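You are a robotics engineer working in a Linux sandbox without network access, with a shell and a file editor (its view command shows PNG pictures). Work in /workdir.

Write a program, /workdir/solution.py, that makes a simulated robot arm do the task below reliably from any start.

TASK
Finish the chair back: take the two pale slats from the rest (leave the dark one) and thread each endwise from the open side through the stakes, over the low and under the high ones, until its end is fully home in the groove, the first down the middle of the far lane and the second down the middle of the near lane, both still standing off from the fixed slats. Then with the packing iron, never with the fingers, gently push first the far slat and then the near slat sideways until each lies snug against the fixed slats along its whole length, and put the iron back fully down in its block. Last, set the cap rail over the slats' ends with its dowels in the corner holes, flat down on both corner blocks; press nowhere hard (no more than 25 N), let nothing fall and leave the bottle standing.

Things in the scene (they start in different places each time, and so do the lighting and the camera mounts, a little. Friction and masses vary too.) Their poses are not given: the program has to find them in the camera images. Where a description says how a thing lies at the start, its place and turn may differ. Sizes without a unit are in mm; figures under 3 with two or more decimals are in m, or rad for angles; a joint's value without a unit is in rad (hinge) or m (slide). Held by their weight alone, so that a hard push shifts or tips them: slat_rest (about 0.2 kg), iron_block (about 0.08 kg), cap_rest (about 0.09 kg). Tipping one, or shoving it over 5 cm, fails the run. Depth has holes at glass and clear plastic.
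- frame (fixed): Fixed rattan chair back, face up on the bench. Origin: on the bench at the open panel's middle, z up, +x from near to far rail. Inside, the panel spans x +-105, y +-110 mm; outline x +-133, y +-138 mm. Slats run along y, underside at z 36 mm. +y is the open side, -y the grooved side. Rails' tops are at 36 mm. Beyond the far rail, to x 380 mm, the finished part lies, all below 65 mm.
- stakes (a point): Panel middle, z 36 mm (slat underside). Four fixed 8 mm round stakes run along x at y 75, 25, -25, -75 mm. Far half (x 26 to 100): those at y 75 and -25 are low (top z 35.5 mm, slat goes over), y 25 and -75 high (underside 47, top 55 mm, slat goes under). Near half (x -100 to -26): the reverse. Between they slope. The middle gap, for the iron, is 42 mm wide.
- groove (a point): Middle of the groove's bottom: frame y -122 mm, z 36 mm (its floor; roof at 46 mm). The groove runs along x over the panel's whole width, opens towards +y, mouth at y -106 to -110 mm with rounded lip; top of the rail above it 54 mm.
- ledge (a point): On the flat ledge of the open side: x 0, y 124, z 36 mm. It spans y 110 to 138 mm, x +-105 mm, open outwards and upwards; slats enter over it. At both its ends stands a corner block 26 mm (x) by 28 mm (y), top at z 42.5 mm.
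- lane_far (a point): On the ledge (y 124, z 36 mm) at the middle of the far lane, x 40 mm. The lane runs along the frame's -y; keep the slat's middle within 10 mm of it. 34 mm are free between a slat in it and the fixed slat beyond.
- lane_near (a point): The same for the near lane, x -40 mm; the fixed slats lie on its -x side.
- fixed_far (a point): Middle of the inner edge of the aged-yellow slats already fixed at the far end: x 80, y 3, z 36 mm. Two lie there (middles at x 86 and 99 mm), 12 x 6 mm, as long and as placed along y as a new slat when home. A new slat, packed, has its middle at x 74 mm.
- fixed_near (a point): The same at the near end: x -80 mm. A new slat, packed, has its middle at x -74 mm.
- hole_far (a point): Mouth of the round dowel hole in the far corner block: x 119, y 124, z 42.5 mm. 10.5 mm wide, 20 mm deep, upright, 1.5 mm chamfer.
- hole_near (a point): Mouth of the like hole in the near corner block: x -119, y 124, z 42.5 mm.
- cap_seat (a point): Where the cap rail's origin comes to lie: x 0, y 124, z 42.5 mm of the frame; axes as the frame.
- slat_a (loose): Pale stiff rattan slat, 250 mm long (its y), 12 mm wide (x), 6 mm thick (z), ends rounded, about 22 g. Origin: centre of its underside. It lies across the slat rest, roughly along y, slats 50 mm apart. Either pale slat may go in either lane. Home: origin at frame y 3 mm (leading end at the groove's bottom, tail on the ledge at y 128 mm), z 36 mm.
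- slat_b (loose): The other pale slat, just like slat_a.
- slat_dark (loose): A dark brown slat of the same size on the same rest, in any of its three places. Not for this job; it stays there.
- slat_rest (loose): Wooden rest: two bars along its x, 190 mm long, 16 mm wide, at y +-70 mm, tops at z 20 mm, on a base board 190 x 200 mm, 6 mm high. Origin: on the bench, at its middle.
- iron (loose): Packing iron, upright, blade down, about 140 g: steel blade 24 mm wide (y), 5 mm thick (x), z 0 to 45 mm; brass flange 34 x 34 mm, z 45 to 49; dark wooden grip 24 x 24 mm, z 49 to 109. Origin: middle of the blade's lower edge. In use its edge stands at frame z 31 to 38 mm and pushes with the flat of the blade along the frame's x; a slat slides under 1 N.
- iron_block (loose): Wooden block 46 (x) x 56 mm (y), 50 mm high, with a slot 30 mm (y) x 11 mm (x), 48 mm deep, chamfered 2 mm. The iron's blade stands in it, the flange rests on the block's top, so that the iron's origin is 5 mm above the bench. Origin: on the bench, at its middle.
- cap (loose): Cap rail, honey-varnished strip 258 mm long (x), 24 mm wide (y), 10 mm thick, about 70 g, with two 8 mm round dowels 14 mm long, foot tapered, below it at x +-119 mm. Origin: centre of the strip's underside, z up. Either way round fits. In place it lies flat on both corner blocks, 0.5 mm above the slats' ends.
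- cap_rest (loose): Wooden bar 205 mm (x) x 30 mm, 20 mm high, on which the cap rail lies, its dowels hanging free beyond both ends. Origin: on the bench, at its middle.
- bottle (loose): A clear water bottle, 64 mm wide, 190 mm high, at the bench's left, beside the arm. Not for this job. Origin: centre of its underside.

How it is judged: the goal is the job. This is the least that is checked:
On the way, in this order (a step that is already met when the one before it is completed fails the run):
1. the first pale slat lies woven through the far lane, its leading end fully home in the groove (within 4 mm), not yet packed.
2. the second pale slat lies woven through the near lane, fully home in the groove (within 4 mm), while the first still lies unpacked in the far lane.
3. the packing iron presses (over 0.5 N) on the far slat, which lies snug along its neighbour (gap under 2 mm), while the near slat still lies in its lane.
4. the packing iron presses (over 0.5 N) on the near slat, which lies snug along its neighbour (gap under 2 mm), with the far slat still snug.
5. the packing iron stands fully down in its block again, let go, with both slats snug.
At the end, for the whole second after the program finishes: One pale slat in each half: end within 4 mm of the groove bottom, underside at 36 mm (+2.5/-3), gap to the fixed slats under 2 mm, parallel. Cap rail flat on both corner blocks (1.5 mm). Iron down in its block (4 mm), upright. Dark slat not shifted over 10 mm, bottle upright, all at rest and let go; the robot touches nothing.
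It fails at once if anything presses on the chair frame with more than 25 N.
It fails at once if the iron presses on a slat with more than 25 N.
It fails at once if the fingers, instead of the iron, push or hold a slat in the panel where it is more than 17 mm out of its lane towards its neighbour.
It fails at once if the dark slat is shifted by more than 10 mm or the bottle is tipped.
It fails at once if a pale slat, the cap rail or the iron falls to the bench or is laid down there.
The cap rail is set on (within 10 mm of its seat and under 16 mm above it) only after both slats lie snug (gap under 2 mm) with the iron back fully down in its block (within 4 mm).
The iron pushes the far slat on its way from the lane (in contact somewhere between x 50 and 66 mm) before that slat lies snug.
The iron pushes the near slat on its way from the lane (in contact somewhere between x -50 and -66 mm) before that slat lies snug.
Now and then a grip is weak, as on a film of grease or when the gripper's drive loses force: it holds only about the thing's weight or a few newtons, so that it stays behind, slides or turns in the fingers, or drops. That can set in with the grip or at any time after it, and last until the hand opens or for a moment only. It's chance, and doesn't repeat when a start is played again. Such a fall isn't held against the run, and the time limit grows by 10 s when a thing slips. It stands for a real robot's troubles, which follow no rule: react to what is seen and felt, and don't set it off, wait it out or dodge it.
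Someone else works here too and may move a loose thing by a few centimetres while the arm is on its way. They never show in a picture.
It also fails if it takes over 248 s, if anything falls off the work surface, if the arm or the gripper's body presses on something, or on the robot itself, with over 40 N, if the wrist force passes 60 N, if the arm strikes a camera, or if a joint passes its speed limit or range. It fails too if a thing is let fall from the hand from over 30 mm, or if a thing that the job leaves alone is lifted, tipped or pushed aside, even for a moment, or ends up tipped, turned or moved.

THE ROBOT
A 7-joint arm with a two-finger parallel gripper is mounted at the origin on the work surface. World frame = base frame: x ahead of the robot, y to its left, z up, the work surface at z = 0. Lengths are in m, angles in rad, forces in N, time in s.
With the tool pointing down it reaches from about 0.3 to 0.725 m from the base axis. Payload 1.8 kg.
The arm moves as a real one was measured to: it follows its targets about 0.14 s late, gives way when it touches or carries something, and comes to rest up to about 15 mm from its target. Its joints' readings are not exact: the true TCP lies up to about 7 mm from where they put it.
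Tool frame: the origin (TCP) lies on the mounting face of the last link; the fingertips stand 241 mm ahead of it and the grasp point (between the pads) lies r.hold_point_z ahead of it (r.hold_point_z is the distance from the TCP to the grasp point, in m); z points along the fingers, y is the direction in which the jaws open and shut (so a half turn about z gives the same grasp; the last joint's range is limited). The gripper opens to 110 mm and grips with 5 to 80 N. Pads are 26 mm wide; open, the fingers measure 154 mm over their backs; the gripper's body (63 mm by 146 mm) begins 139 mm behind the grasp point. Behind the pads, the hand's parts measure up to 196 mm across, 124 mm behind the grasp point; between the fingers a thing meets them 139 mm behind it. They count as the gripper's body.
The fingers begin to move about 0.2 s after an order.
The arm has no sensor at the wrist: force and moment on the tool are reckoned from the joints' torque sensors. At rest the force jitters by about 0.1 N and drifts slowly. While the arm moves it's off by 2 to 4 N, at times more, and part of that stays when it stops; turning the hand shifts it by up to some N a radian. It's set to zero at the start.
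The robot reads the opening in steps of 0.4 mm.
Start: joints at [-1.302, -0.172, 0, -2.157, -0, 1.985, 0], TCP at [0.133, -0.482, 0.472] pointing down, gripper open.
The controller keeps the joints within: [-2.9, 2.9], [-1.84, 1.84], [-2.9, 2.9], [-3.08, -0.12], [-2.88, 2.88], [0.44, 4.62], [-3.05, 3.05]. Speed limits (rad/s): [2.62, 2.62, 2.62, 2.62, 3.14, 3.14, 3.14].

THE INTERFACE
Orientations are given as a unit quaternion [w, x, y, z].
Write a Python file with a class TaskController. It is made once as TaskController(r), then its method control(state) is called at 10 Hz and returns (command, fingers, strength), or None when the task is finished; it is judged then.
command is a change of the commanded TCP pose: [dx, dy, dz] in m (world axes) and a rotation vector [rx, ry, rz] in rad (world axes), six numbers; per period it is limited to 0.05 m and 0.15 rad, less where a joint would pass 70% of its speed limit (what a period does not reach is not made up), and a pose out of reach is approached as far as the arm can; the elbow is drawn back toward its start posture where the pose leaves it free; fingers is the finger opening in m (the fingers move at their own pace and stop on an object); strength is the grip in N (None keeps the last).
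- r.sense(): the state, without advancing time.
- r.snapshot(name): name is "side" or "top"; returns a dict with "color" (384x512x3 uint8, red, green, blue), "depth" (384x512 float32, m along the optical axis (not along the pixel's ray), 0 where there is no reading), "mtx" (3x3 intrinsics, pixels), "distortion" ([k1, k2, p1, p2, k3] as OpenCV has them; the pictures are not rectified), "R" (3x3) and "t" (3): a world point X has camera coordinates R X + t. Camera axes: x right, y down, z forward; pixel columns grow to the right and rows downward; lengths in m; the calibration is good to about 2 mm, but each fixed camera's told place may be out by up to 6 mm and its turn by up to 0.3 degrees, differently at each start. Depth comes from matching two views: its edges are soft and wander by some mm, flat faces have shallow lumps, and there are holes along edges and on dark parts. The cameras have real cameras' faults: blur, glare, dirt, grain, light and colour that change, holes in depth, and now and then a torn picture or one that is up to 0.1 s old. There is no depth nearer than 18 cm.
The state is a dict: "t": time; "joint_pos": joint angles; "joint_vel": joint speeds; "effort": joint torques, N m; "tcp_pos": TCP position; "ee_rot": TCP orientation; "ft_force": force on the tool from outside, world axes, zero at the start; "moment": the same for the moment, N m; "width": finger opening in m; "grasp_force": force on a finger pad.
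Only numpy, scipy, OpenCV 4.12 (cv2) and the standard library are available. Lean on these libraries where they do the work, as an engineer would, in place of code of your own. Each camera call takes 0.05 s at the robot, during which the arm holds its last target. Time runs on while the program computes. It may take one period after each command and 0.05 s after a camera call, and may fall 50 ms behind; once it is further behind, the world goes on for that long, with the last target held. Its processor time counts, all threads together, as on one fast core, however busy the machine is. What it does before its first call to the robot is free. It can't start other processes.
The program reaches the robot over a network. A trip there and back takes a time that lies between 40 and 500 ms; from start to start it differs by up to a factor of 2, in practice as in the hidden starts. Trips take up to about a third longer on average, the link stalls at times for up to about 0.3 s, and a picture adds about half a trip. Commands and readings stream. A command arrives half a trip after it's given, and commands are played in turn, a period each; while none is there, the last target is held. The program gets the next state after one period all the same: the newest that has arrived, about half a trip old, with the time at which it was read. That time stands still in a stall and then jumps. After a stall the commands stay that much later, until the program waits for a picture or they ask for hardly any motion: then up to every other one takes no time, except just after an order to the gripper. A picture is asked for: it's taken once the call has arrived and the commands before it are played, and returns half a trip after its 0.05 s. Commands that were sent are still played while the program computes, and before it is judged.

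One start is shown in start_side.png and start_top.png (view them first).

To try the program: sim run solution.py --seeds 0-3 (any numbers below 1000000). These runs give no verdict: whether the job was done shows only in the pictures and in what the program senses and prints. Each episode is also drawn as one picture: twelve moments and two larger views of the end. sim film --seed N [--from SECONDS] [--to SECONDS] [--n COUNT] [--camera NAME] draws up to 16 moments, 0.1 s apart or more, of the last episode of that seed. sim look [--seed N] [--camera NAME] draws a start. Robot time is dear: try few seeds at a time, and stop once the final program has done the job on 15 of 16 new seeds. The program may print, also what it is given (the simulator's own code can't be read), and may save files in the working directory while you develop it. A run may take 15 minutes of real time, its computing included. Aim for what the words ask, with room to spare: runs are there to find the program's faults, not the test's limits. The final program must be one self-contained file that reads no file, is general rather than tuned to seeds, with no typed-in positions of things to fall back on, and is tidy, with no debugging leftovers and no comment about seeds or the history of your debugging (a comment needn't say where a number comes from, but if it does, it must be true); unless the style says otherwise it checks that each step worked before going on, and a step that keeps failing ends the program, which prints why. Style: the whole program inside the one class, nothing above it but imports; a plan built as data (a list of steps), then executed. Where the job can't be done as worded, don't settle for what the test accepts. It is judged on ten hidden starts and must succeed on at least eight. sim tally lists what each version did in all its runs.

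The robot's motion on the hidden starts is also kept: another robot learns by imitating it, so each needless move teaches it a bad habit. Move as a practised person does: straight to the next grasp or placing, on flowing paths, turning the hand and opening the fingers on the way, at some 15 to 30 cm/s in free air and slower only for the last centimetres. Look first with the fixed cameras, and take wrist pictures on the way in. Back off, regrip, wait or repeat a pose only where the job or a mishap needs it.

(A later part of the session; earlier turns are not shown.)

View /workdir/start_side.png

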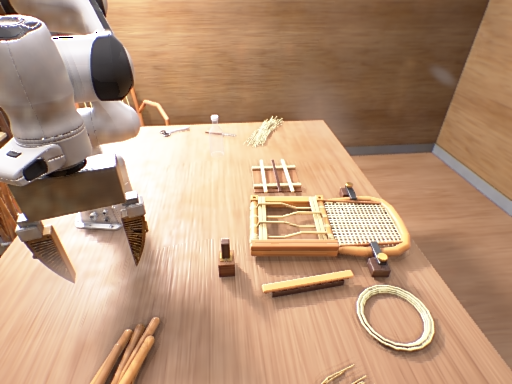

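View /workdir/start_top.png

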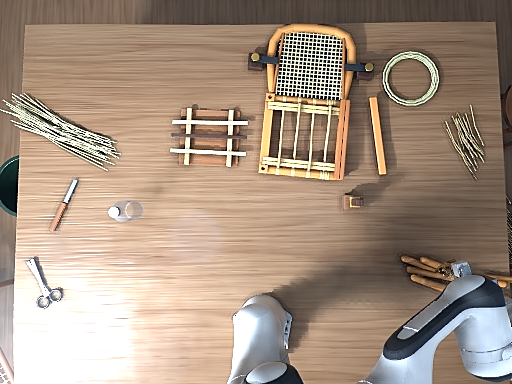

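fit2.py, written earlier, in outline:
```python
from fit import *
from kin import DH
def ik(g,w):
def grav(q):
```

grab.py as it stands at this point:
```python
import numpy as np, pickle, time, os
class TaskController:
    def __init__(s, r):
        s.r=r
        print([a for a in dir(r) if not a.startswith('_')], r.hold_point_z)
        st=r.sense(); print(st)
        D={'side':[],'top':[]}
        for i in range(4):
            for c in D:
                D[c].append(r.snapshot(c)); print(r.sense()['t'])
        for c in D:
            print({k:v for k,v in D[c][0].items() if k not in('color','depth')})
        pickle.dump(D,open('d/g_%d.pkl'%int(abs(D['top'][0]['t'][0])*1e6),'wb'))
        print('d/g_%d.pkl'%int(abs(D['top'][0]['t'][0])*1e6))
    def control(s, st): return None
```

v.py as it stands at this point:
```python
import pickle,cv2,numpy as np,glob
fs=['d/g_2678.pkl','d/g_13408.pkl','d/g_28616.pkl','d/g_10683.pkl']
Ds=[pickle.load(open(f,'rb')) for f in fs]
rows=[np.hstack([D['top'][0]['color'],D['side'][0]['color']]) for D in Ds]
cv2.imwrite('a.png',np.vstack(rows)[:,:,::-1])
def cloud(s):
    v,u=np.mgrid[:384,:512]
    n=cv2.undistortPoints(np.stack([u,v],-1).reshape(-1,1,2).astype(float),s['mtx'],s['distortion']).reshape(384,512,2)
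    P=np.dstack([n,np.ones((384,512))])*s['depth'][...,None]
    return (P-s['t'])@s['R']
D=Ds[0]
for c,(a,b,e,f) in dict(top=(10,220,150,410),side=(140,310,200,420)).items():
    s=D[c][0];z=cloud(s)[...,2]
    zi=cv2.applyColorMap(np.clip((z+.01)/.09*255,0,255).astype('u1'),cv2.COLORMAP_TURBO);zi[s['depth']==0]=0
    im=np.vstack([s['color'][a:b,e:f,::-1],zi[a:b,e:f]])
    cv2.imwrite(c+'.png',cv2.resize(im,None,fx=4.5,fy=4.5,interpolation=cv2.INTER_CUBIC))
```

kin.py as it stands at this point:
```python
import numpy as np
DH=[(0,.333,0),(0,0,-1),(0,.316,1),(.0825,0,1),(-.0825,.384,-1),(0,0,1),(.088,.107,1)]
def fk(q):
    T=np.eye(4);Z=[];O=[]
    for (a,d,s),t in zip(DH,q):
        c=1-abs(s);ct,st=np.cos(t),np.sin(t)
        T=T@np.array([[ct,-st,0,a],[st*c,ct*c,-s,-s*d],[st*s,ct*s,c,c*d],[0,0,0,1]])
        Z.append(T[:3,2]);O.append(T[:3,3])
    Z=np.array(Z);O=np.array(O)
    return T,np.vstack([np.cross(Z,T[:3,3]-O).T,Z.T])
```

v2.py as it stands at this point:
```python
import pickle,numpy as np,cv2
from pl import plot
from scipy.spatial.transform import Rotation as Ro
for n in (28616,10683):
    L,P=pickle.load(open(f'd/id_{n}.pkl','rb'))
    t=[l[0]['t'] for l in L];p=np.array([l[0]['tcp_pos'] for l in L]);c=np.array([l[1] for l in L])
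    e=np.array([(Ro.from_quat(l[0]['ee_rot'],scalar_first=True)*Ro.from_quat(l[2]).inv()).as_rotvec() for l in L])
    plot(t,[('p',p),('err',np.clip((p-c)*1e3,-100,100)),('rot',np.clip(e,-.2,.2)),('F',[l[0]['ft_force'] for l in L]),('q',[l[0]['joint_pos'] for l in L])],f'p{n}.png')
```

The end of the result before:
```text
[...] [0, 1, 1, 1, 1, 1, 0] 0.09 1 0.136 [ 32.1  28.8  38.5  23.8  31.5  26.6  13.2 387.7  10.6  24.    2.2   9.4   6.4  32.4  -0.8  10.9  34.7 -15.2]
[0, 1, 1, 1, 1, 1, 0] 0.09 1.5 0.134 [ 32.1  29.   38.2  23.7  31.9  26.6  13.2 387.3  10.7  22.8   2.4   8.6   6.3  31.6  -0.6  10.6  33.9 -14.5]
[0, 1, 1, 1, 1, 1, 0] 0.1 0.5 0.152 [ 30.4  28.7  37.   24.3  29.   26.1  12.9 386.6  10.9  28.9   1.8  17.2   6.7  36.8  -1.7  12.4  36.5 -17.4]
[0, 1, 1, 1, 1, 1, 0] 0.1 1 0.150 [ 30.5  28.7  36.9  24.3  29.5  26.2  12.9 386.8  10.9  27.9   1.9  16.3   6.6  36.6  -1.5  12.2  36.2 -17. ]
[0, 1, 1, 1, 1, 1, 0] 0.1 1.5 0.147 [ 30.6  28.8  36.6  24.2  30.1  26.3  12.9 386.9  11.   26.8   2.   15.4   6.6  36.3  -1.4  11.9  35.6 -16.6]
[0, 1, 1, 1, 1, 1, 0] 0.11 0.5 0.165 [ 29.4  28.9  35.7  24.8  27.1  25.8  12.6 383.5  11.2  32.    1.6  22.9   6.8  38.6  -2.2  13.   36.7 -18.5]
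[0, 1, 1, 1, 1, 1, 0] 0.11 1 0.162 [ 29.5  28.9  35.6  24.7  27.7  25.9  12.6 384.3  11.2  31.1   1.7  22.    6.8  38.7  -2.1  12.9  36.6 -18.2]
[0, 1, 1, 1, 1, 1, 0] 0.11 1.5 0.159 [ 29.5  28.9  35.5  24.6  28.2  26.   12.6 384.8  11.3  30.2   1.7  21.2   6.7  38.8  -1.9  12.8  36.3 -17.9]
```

```bash
cd /workdir; sed -i '/^for w in/,$d' fit2.py; cat > fit3.py <<'E'
from fit2 import *
from scipy.optimize import least_squares
X=np.array([40,30,50,25,35,25,10,400,15,4,6,5,5,3,2,1,37,2.])
def res(p,m=still,full=False):
    qd=ik(1,np.array([0,p[1],p[0],p[2],p[3],p[4],0]));x,r,A=reg(qd,p[5],m)
    pd=A[:,:,:18]@X;g=np.linalg.lstsq(G[m].reshape(-1,28),(EF-pd)[m].ravel(),rcond=1e-7)[0]
    r=EF-pd-G@g
    return (pd,G@g,r,qd) if full else r[m].ravel()
o=least_squares(res,[.085,0,0,0,0,1.1],x_scale=[.01]*5+[1],diff_step=None,max_nfev=6);print(o.x,o.fun.std())
pd,g,r,qd=res(o.x,full=True)
m=np.array([i>4 and abs(t[i]-t[i-3]-.3)<.005 and abs(t[i]-t[i-1]-.1)<.005 for i in range(len(L))])
for d in (.4,.5,.6,.7,.8,.9,1,1.1):
    x,r2,A=reg(qd,d,m);print(d,r2[m].std(),x[:18].round(1))
F=EF-g
for k in range(7):
  for sg in (1,-1):
    mm=(V[:,k]*sg>.004)&(V[:,k]*sg<.12)
    if mm.sum():print(k+1,sg,mm.sum(),np.percentile(F[mm,k],[10,50,90]),np.percentile(g[mm,k],[10,90]))
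plot(t,[('res',np.clip(r,-.5,.5)),('F1,3',F[:,[0,2]]),('F2,4',F[:,[1,3]]),('F567',F[:,4:])],'a.png',H=330)
E
python3 fit3.py
```

View /workdir/a.png

```text
[ 0.074  0.013  0.173  0.015 -0.22   1.51 ] 0.03888891093466492
0.4 0.17750429287652147 [ 47.9  35.6  40.4  20.1  33.3  25.7   9.5 268.   12.    9.6   8.5   8.6   5.6   4.3   4.5   1.6  43.    2.4]
0.5 0.1601811195234106 [ 47.   35.5  41.6  20.7  33.6  25.8   9.9 283.6  12.5   9.    8.3   8.5   5.6   4.3   4.2   1.6  42.9   2.4]
0.6 0.1420577338549621 [ 46.1  35.3  42.8  21.4  33.9  25.8  10.3 299.5  13.    8.4   8.1   8.4   5.6   4.2   3.9   1.6  42.5   2.4]
0.7 0.12329628511619328 [ 45.2  35.   43.9  22.1  34.3  25.8  10.7 315.3  13.3   7.8   7.9   8.2   5.6   4.2   3.6   1.6  41.8   2.3]
0.8 0.10423380529457317 [ 44.3  34.7  44.9  22.7  34.7  25.8  11.1 330.9  13.6   7.3   7.7   7.9   5.6   4.2   3.3   1.5  40.9   2.3]
0.9 0.0855651342594713 [ 43.5  34.4  45.9  23.2  35.1  25.7  11.4 345.7  13.6   6.8   7.5   7.6   5.5   4.1   3.    1.5  39.5   2.1]
1 0.06877276623262502 [ 42.7  34.1  46.7  23.8  35.6  25.5  11.7 359.3  13.6   6.3   7.2   7.2   5.4   4.1   2.7   1.4  37.7   2. ]
1.1 0.06119336631789535 [ 42.4  34.4  47.   24.1  35.9  25.4  11.9 364.9  13.4   5.8   7.1   6.7   5.3   3.8   2.4   1.3  34.9   1.9]
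1 1 150 [0.063 1.105 1.171] [0. 0.]
1 -1 132 [-1.524 -1.417 -1.138] [0. 0.]
2 1 46 [-0.286 -0.069  0.232] [-45.834 -35.993]
2 -1 77 [-3.07  -2.87  -2.739] [-44.442 -36.656]
3 1 92 [0.485 0.659 0.697] [-0.212  1.154]
3 -1 222 [-0.573 -0.212 -0.038] [-0.228  2.199]
4 1 63 [1.336 1.392 1.519] [23.873 24.195]
4 -1 108 [-0.578 -0.545 -0.427] [22.759 24.195]
5 1 106 [0.779 0.862 0.885] [0.61  0.781]
5 -1 42 [-0.937 -0.853 -0.812] [0.573 0.806]
6 1 115 [0.315 0.335 0.377] [2.602 2.615]
6 -1 42 [-0.384 -0.359 -0.251] [2.591 2.605]
7 1 18 [0.363 0.381 0.441] [0. 0.]
7 -1 144 [-0.408 -0.39  -0.372] [-0.  0.]
```

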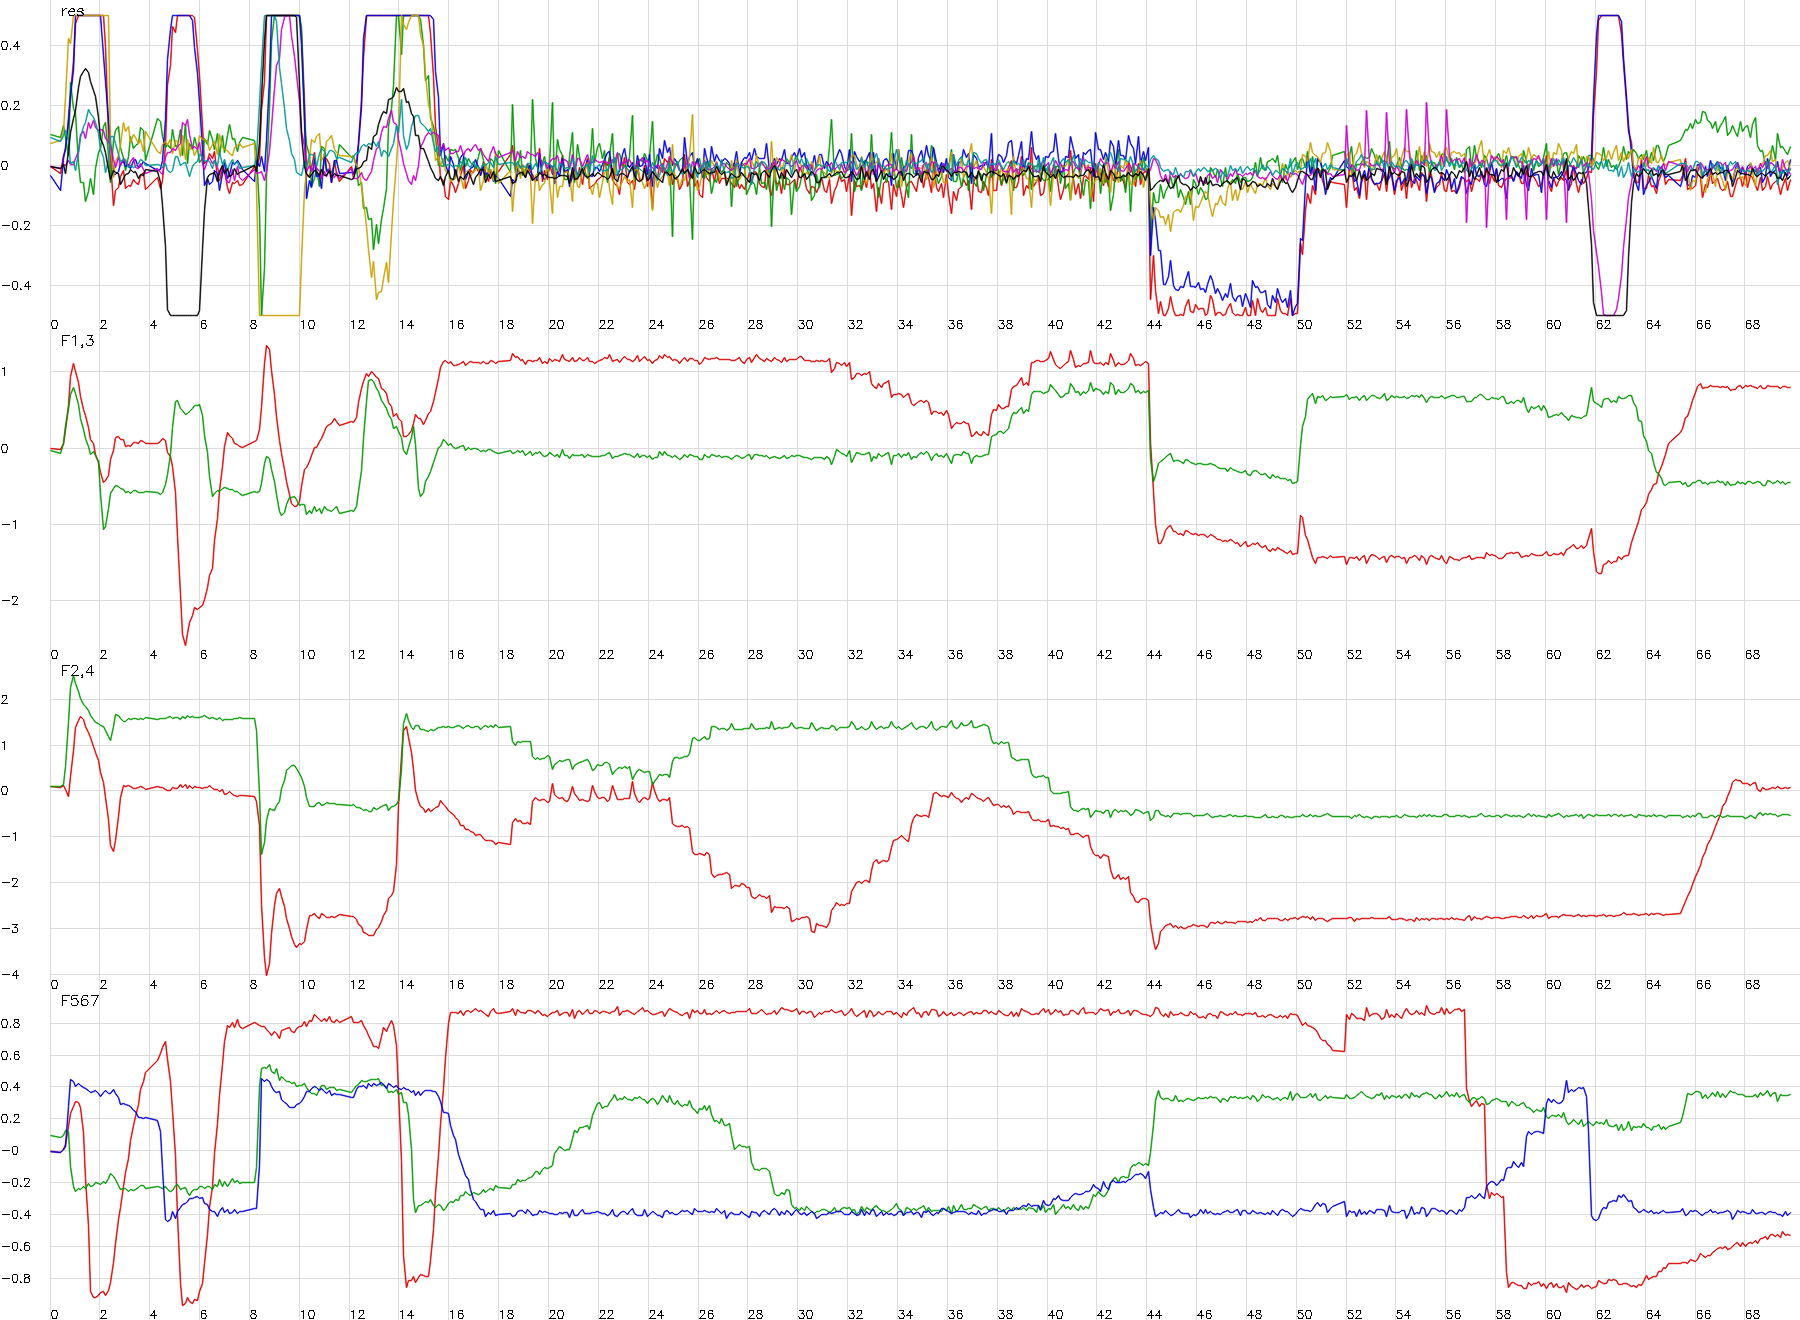

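```bash
cd /workdir; cat > grab.py <<'E'
import numpy as np, pickle
class TaskController:
    def __init__(s, r):
        D={'side':[],'top':[]}
        for i in range(2):
            for c in D: D[c].append(r.snapshot(c))
        D['st']=r.sense()
        f='d/g_%d.pkl'%int(abs(D['top'][0]['t'][0])*1e6)
        pickle.dump(D,open(f,'wb')); print(f,D['st']['t'])
    def control(s, st): return None
E
sim run grab.py --seeds 4-15 | grep pkl | tee g.txt; cat > v.py <<'E'
import pickle,cv2,numpy as np,glob
fs=['d/g_2678.pkl','d/g_13408.pkl','d/g_28616.pkl','d/g_10683.pkl']+[l.split()[0] for l in open('g.txt')]
Ds=[pickle.load(open(f,'rb')) for f in fs]
for D in Ds[:4]: D['st']=Ds[4]['st']
if __name__=='__main__':
    T=[np.hstack([D['top'][0]['color'][0:260,60:470],D['side'][0]['color'][90:350,190:420]]) for D in Ds[4:]]
    cv2.imwrite('a.png',np.vstack([np.hstack(T[i:i+3]) for i in range(0,12,3)])[:,:,::-1])
E
python3 v.py
```

View /workdir/a.png

```text
    d/g_6912.pkl 0.7667
    d/g_3809.pkl 0.95
    d/g_17060.pkl 0.9583
    d/g_5954.pkl 0.9167
    d/g_6250.pkl 0.825
    d/g_8079.pkl 0.8417
    d/g_45896.pkl 0.7667
    d/g_22615.pkl 0.7583
    d/g_11776.pkl 0.6167
    d/g_25532.pkl 0.9917
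    d/g_21188.pkl 0.725
    d/g_15602.pkl 0.9667
```

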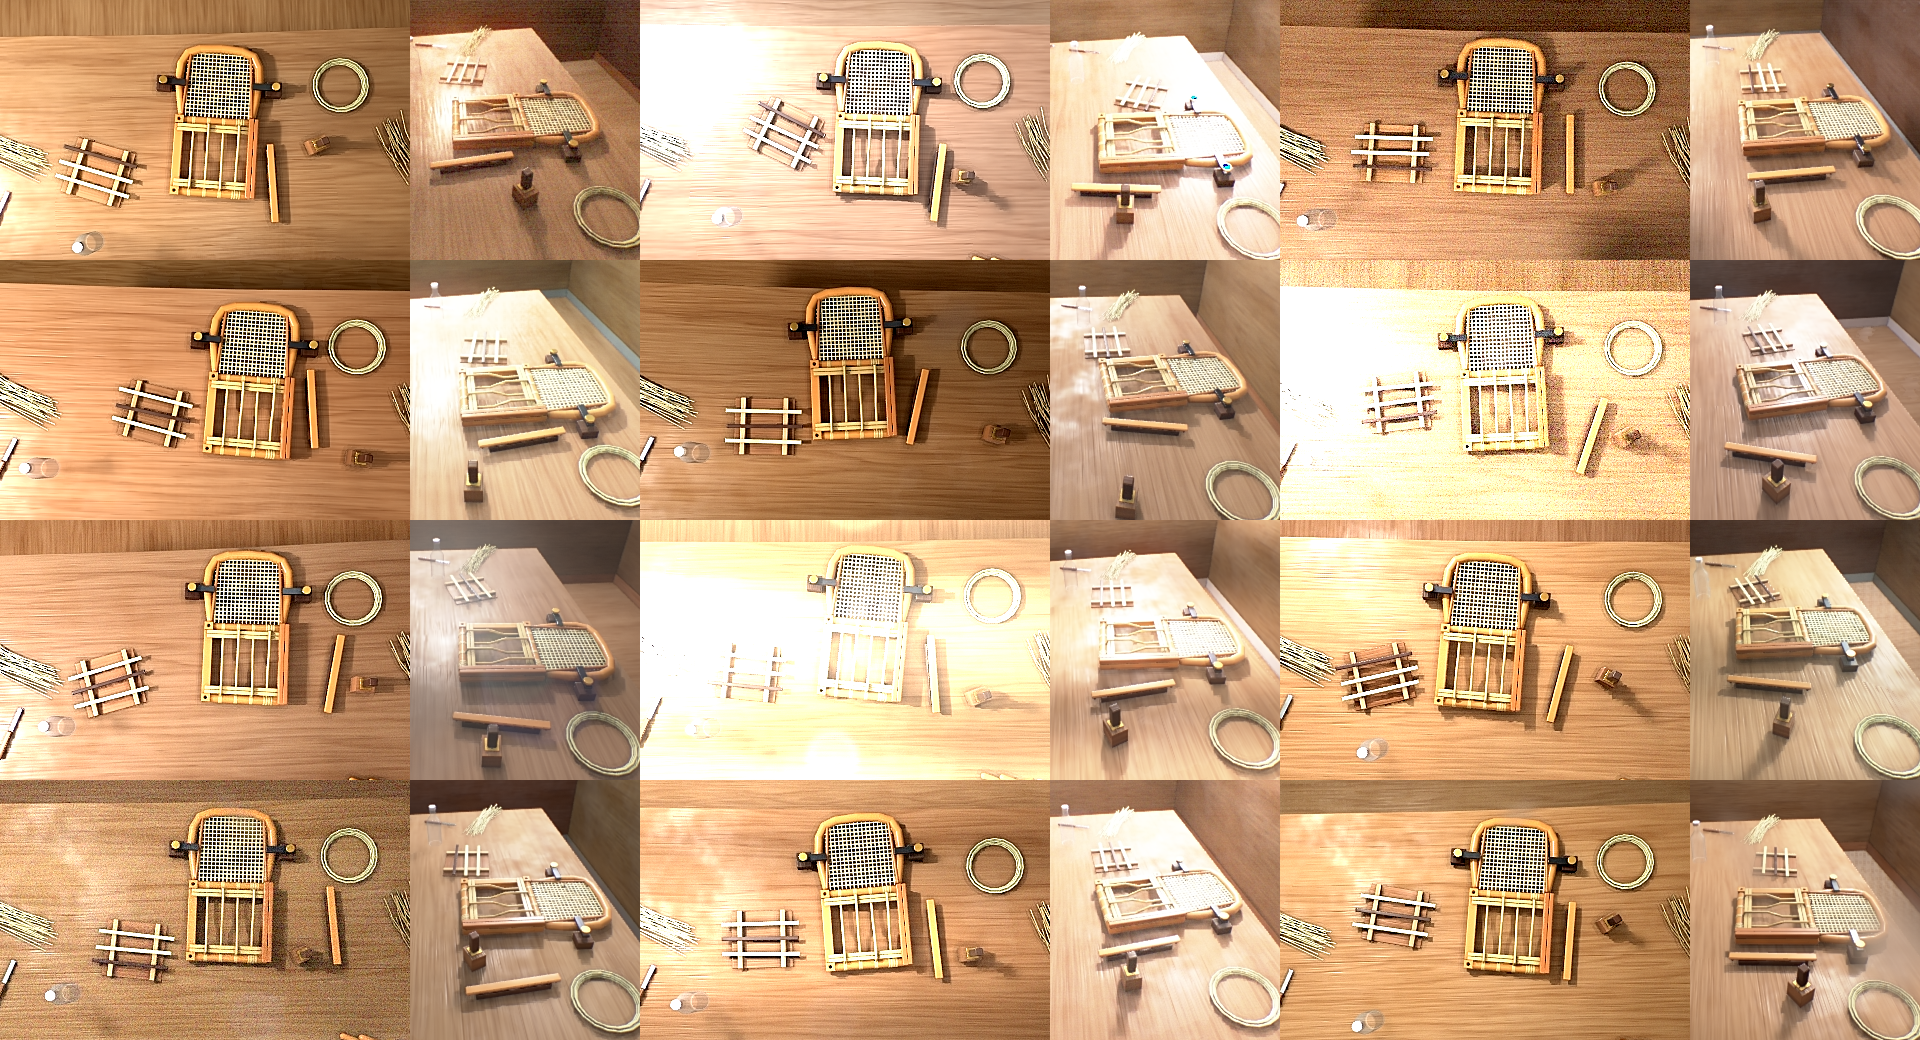

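```bash
cd /workdir; cat > v4.py <<'E'
from v import *
np.set_printoptions(precision=1,suppress=True,linewidth=200)
def cloud(s):
    v,u=np.mgrid[:384,:512]
    n=cv2.undistortPoints(np.stack([u,v],-1).reshape(-1,1,2).astype(float),s['mtx'],s['distortion']).reshape(384,512,2)
    return (np.dstack([n,np.ones((384,512))])*s['depth'][...,None]-s['t'])@s['R']
for i,D in enumerate(Ds):
    o=[]
    for c in ('top','side'):
      zs=[]
      for s in D[c][:2]:
        P=cloud(s);m=(abs(P[...,2])<.025)&(P[...,0]>.15)&(P[...,0]<.9)&(abs(P[...,1])<.6)
        A=np.dstack([P[...,0]*0+1,P[...,0]-.55,P[...,1]])
        for k in range(4):
            x=np.linalg.lstsq(A[m],P[m][:,2],rcond=None)[0];r=P[...,2]-A@x;m&=abs(r)<.009
        zs.append(r)
      o+=[c,x*1e3,'%.1f %.2f'%(r[m].std()*1e3,np.corrcoef(np.clip(zs[0][m],-.01,.01),zs[1][m])[0,1])]
    print(i,*o)
rows=[]
for i in (9,11,5):
    r=[]
    for c,(a,b,e,f) in dict(top=(90,220,130,420),side=(130,330,200,400)).items():
        s=Ds[i][c][0];z=cloud(s)[...,2]
        zi=cv2.applyColorMap(np.clip((z+.01)/.09*255,0,255).astype('u1'),cv2.COLORMAP_TURBO);zi[s['depth']==0]=0
        im=(np.vstack if c=='top' else np.hstack)([s['color'][a:b,e:f,::-1],zi[a:b,e:f]]);k=650/im.shape[0]
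        r.append(cv2.resize(im,None,fx=k,fy=k,interpolation=cv2.INTER_CUBIC))
    rows.append(np.hstack(r))
cv2.imwrite('a.png',np.vstack(rows))
E
python3 v4.py
```

View /workdir/a.png

```text
0 top [ 0.7 -0.3 -0.6] 3.6 0.26 side [-2.7 -2.1  1.8] 2.4 0.58
1 top [-0.7  1.7  4.9] 3.5 0.27 side [-2.3  0.2  0.8] 2.4 0.58
2 top [2.1 1.6 1.3] 3.6 0.25 side [2.2 5.8 1.7] 2.4 0.56
3 top [ 0.9  0.1 -4.8] 3.6 0.24 side [-1.4  2.8 -3.3] 2.4 0.59
4 top [0.3 1.  1.6] 3.6 0.26 side [-3.2 -0.3  1.9] 2.4 0.57
5 top [ 1.5  2.4 -0.5] 3.6 0.27 side [5.4 3.1 1.8] 2.5 0.59
6 top [ 0.6  4.1 -2.6] 3.5 0.26 side [ 4.3  4.8 -0.8] 2.4 0.58
7 top [ 1.2  5.8 -1.3] 3.5 0.25 side [2.8 1.4 0.2] 2.5 0.61
8 top [ 6.2  0.7 -1.4] 3.7 0.25 side [-1.1  0.9 -2.5] 2.4 0.58
9 top [-0.5  2.4 -1. ] 3.6 0.28 side [-3.5 -0.9  4.1] 2.4 0.55
10 top [ 4.7 -2.   4.4] 3.6 0.26 side [5.1 0.9 2.8] 2.4 0.56
11 top [-4.4 -0.6  0.6] 3.6 0.24 side [6.8 2.8 1.5] 2.4 0.55
12 top [1.3 4.7 3.5] 3.6 0.27 side [ 3.2  1.8 -0.3] 2.4 0.57
13 top [7.6 6.7 1.6] 3.7 0.27 side [-1.6 -4.   0.9] 2.5 0.57
14 top [-1.8  1.7 -0.9] 3.5 0.24 side [-1.7  4.2  0.4] 2.4 0.56
15 top [1.1 0.2 0.8] 3.6 0.26 side [ 0.   0.1 -0.3] 2.5 0.58
```

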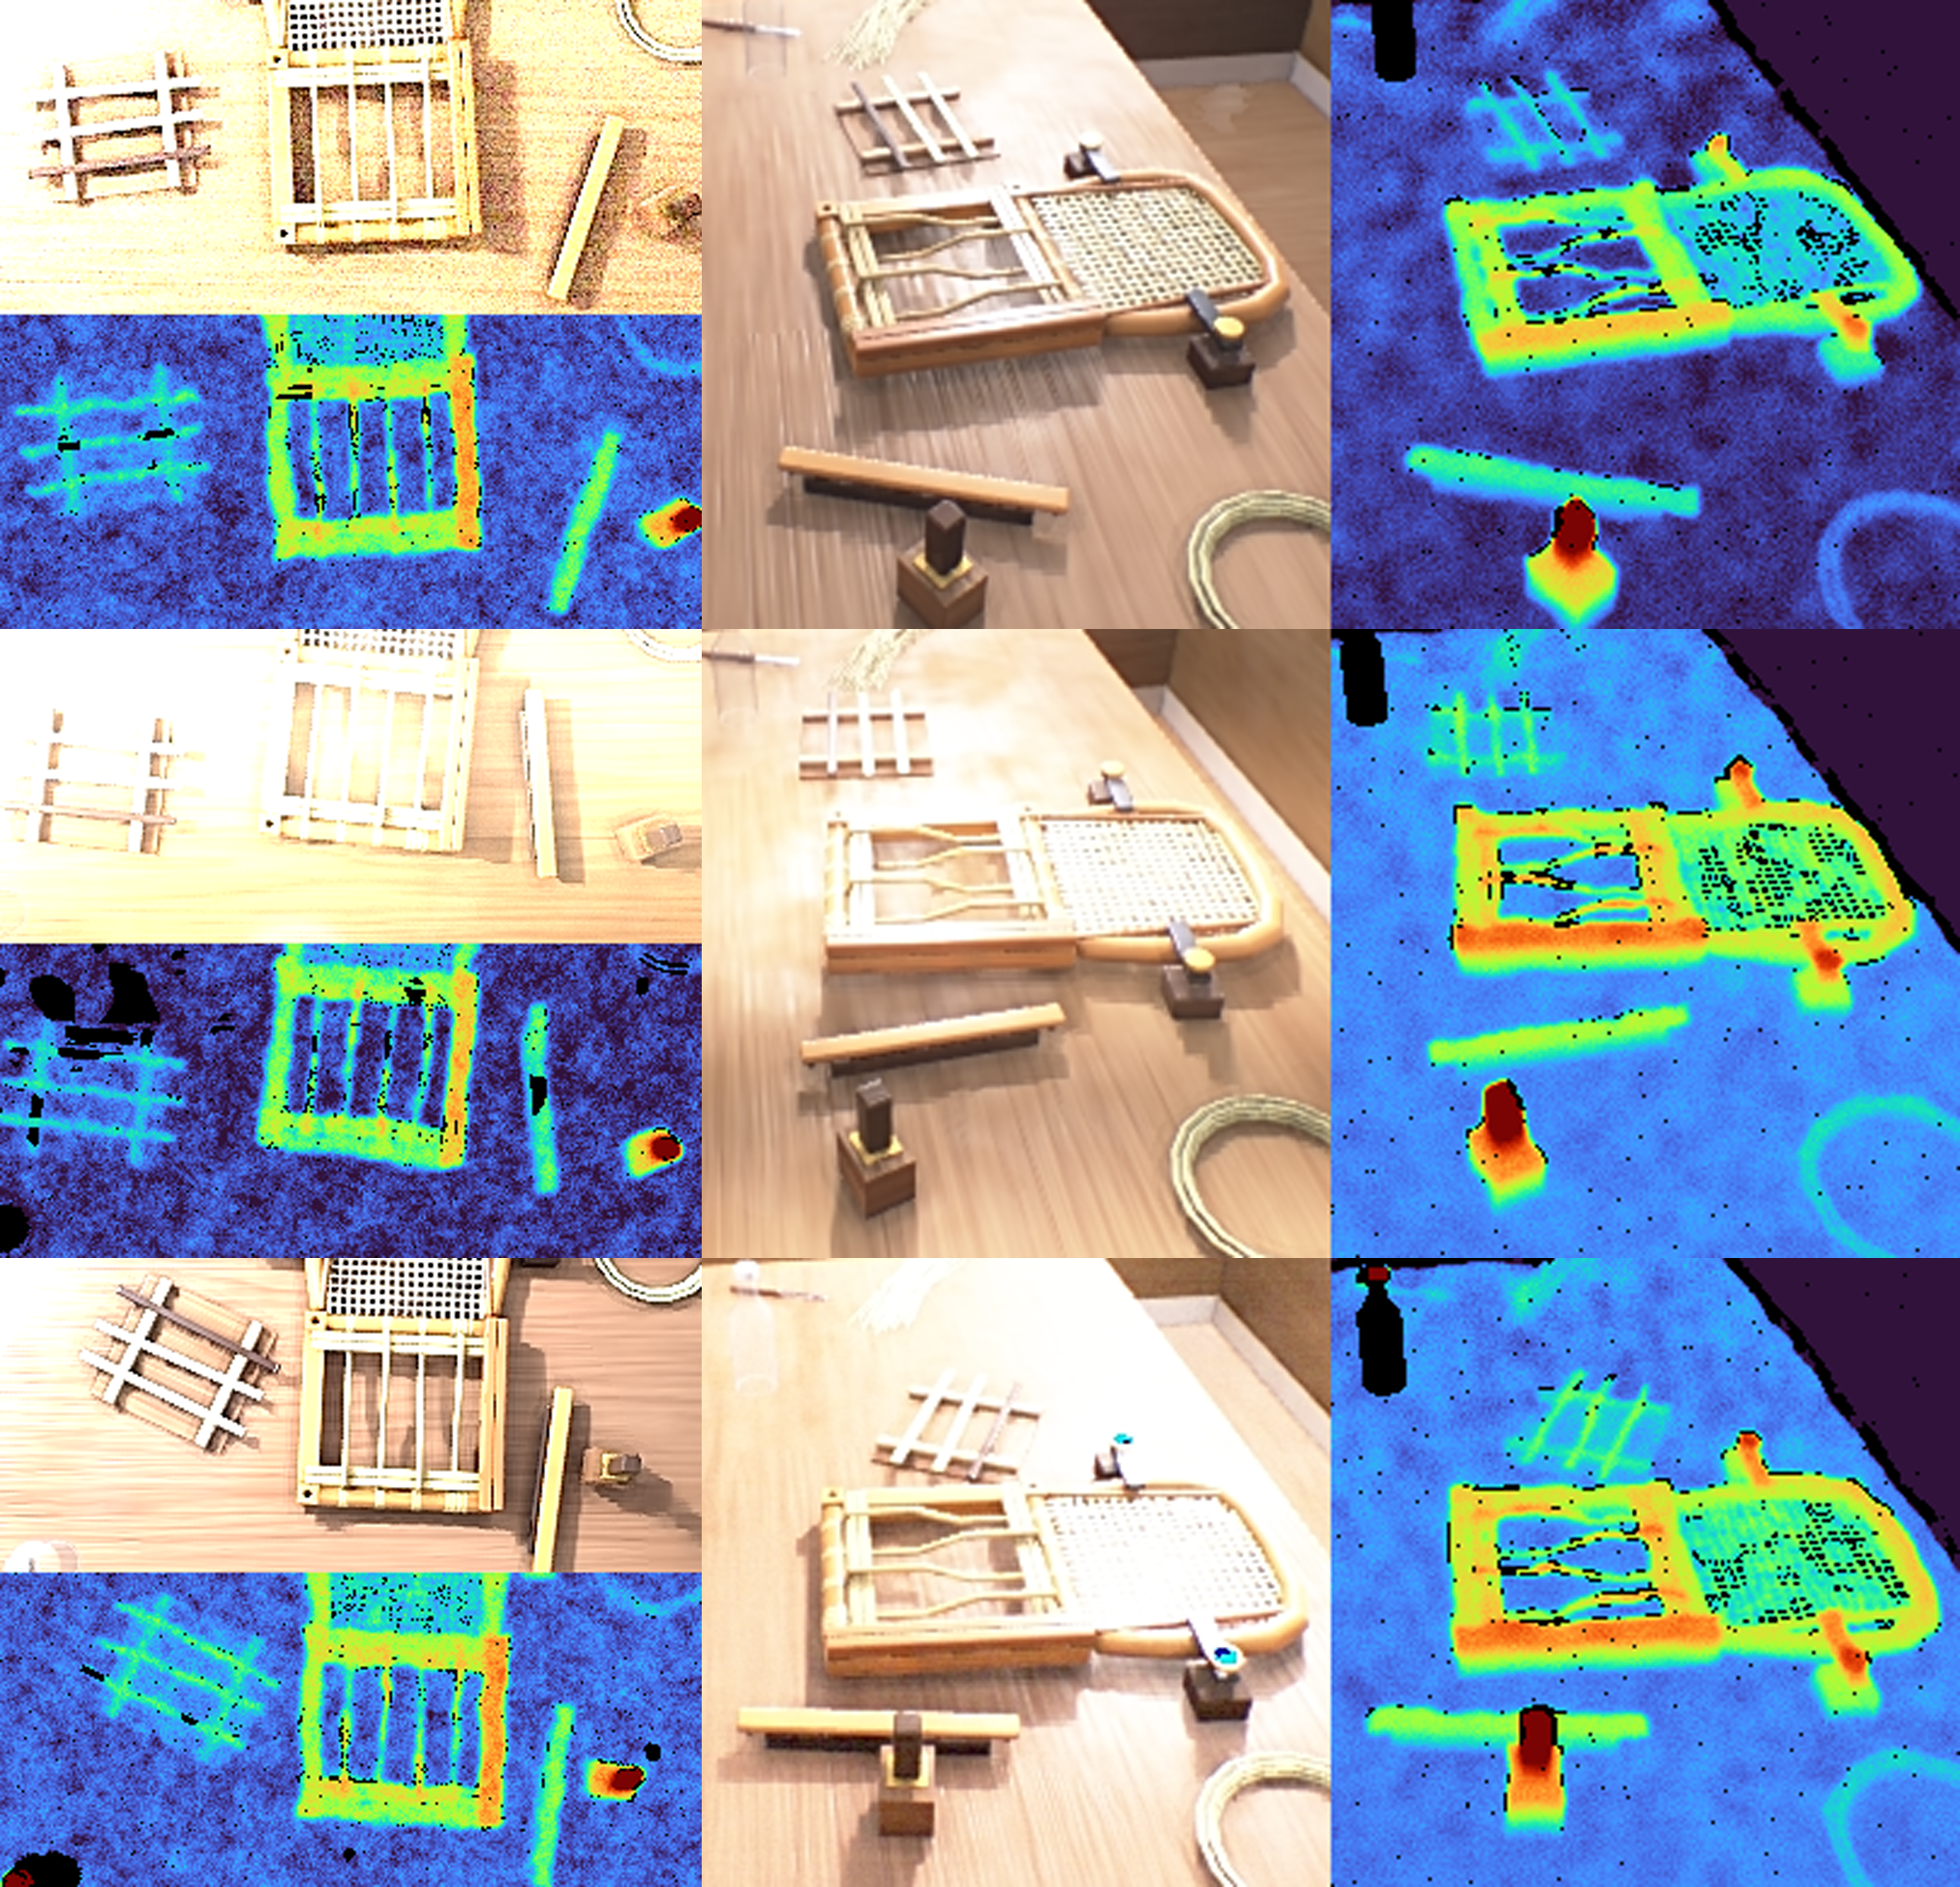

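```bash
cd /workdir; cat > v5.py <<'E'
import pickle,numpy as np,cv2
from kin import fk
out=[]
for n in (10683,28616):
  L,P=pickle.load(open(f'd/id_{n}.pkl','rb'))
  for i,x0 in ((1,.013),(1,.0315)):
    s=P[i][1];T,_=fk(P[i][2]['joint_pos'])
    z,y=np.mgrid[-.01:.26:.00033333,-.085:.085:.00033333]
    X=np.stack([y*0+x0,y,z],-1).reshape(-1,3)@T[:3,:3].T+T[:3,3]
    uv=cv2.projectPoints(X,cv2.Rodrigues(s['R'])[0],s['t'],s['mtx'],s['distortion'])[0].reshape(*y.shape,2).astype('f4')
    im=cv2.remap(s['color'][:,:,::-1].copy(),uv,None,cv2.INTER_CUBIC)
    for k in range(-80,81,20):cv2.line(im,((k+85)*3,0),((k+85)*3,900),(255,255,0));cv2.putText(im,str(k),((k+85)*3,12),0,.4,(0,255,0))
    for k in range(0,260,20):cv2.line(im,(0,(k+10)*3),(900,(k+10)*3),(255,255,0));cv2.putText(im,str(k),(0,(k+10)*3),0,.4,(0,255,0))
    out.append(im)
cv2.imwrite('a.png',np.hstack(out))
E
python3 v5.py
```

View /workdir/a.png

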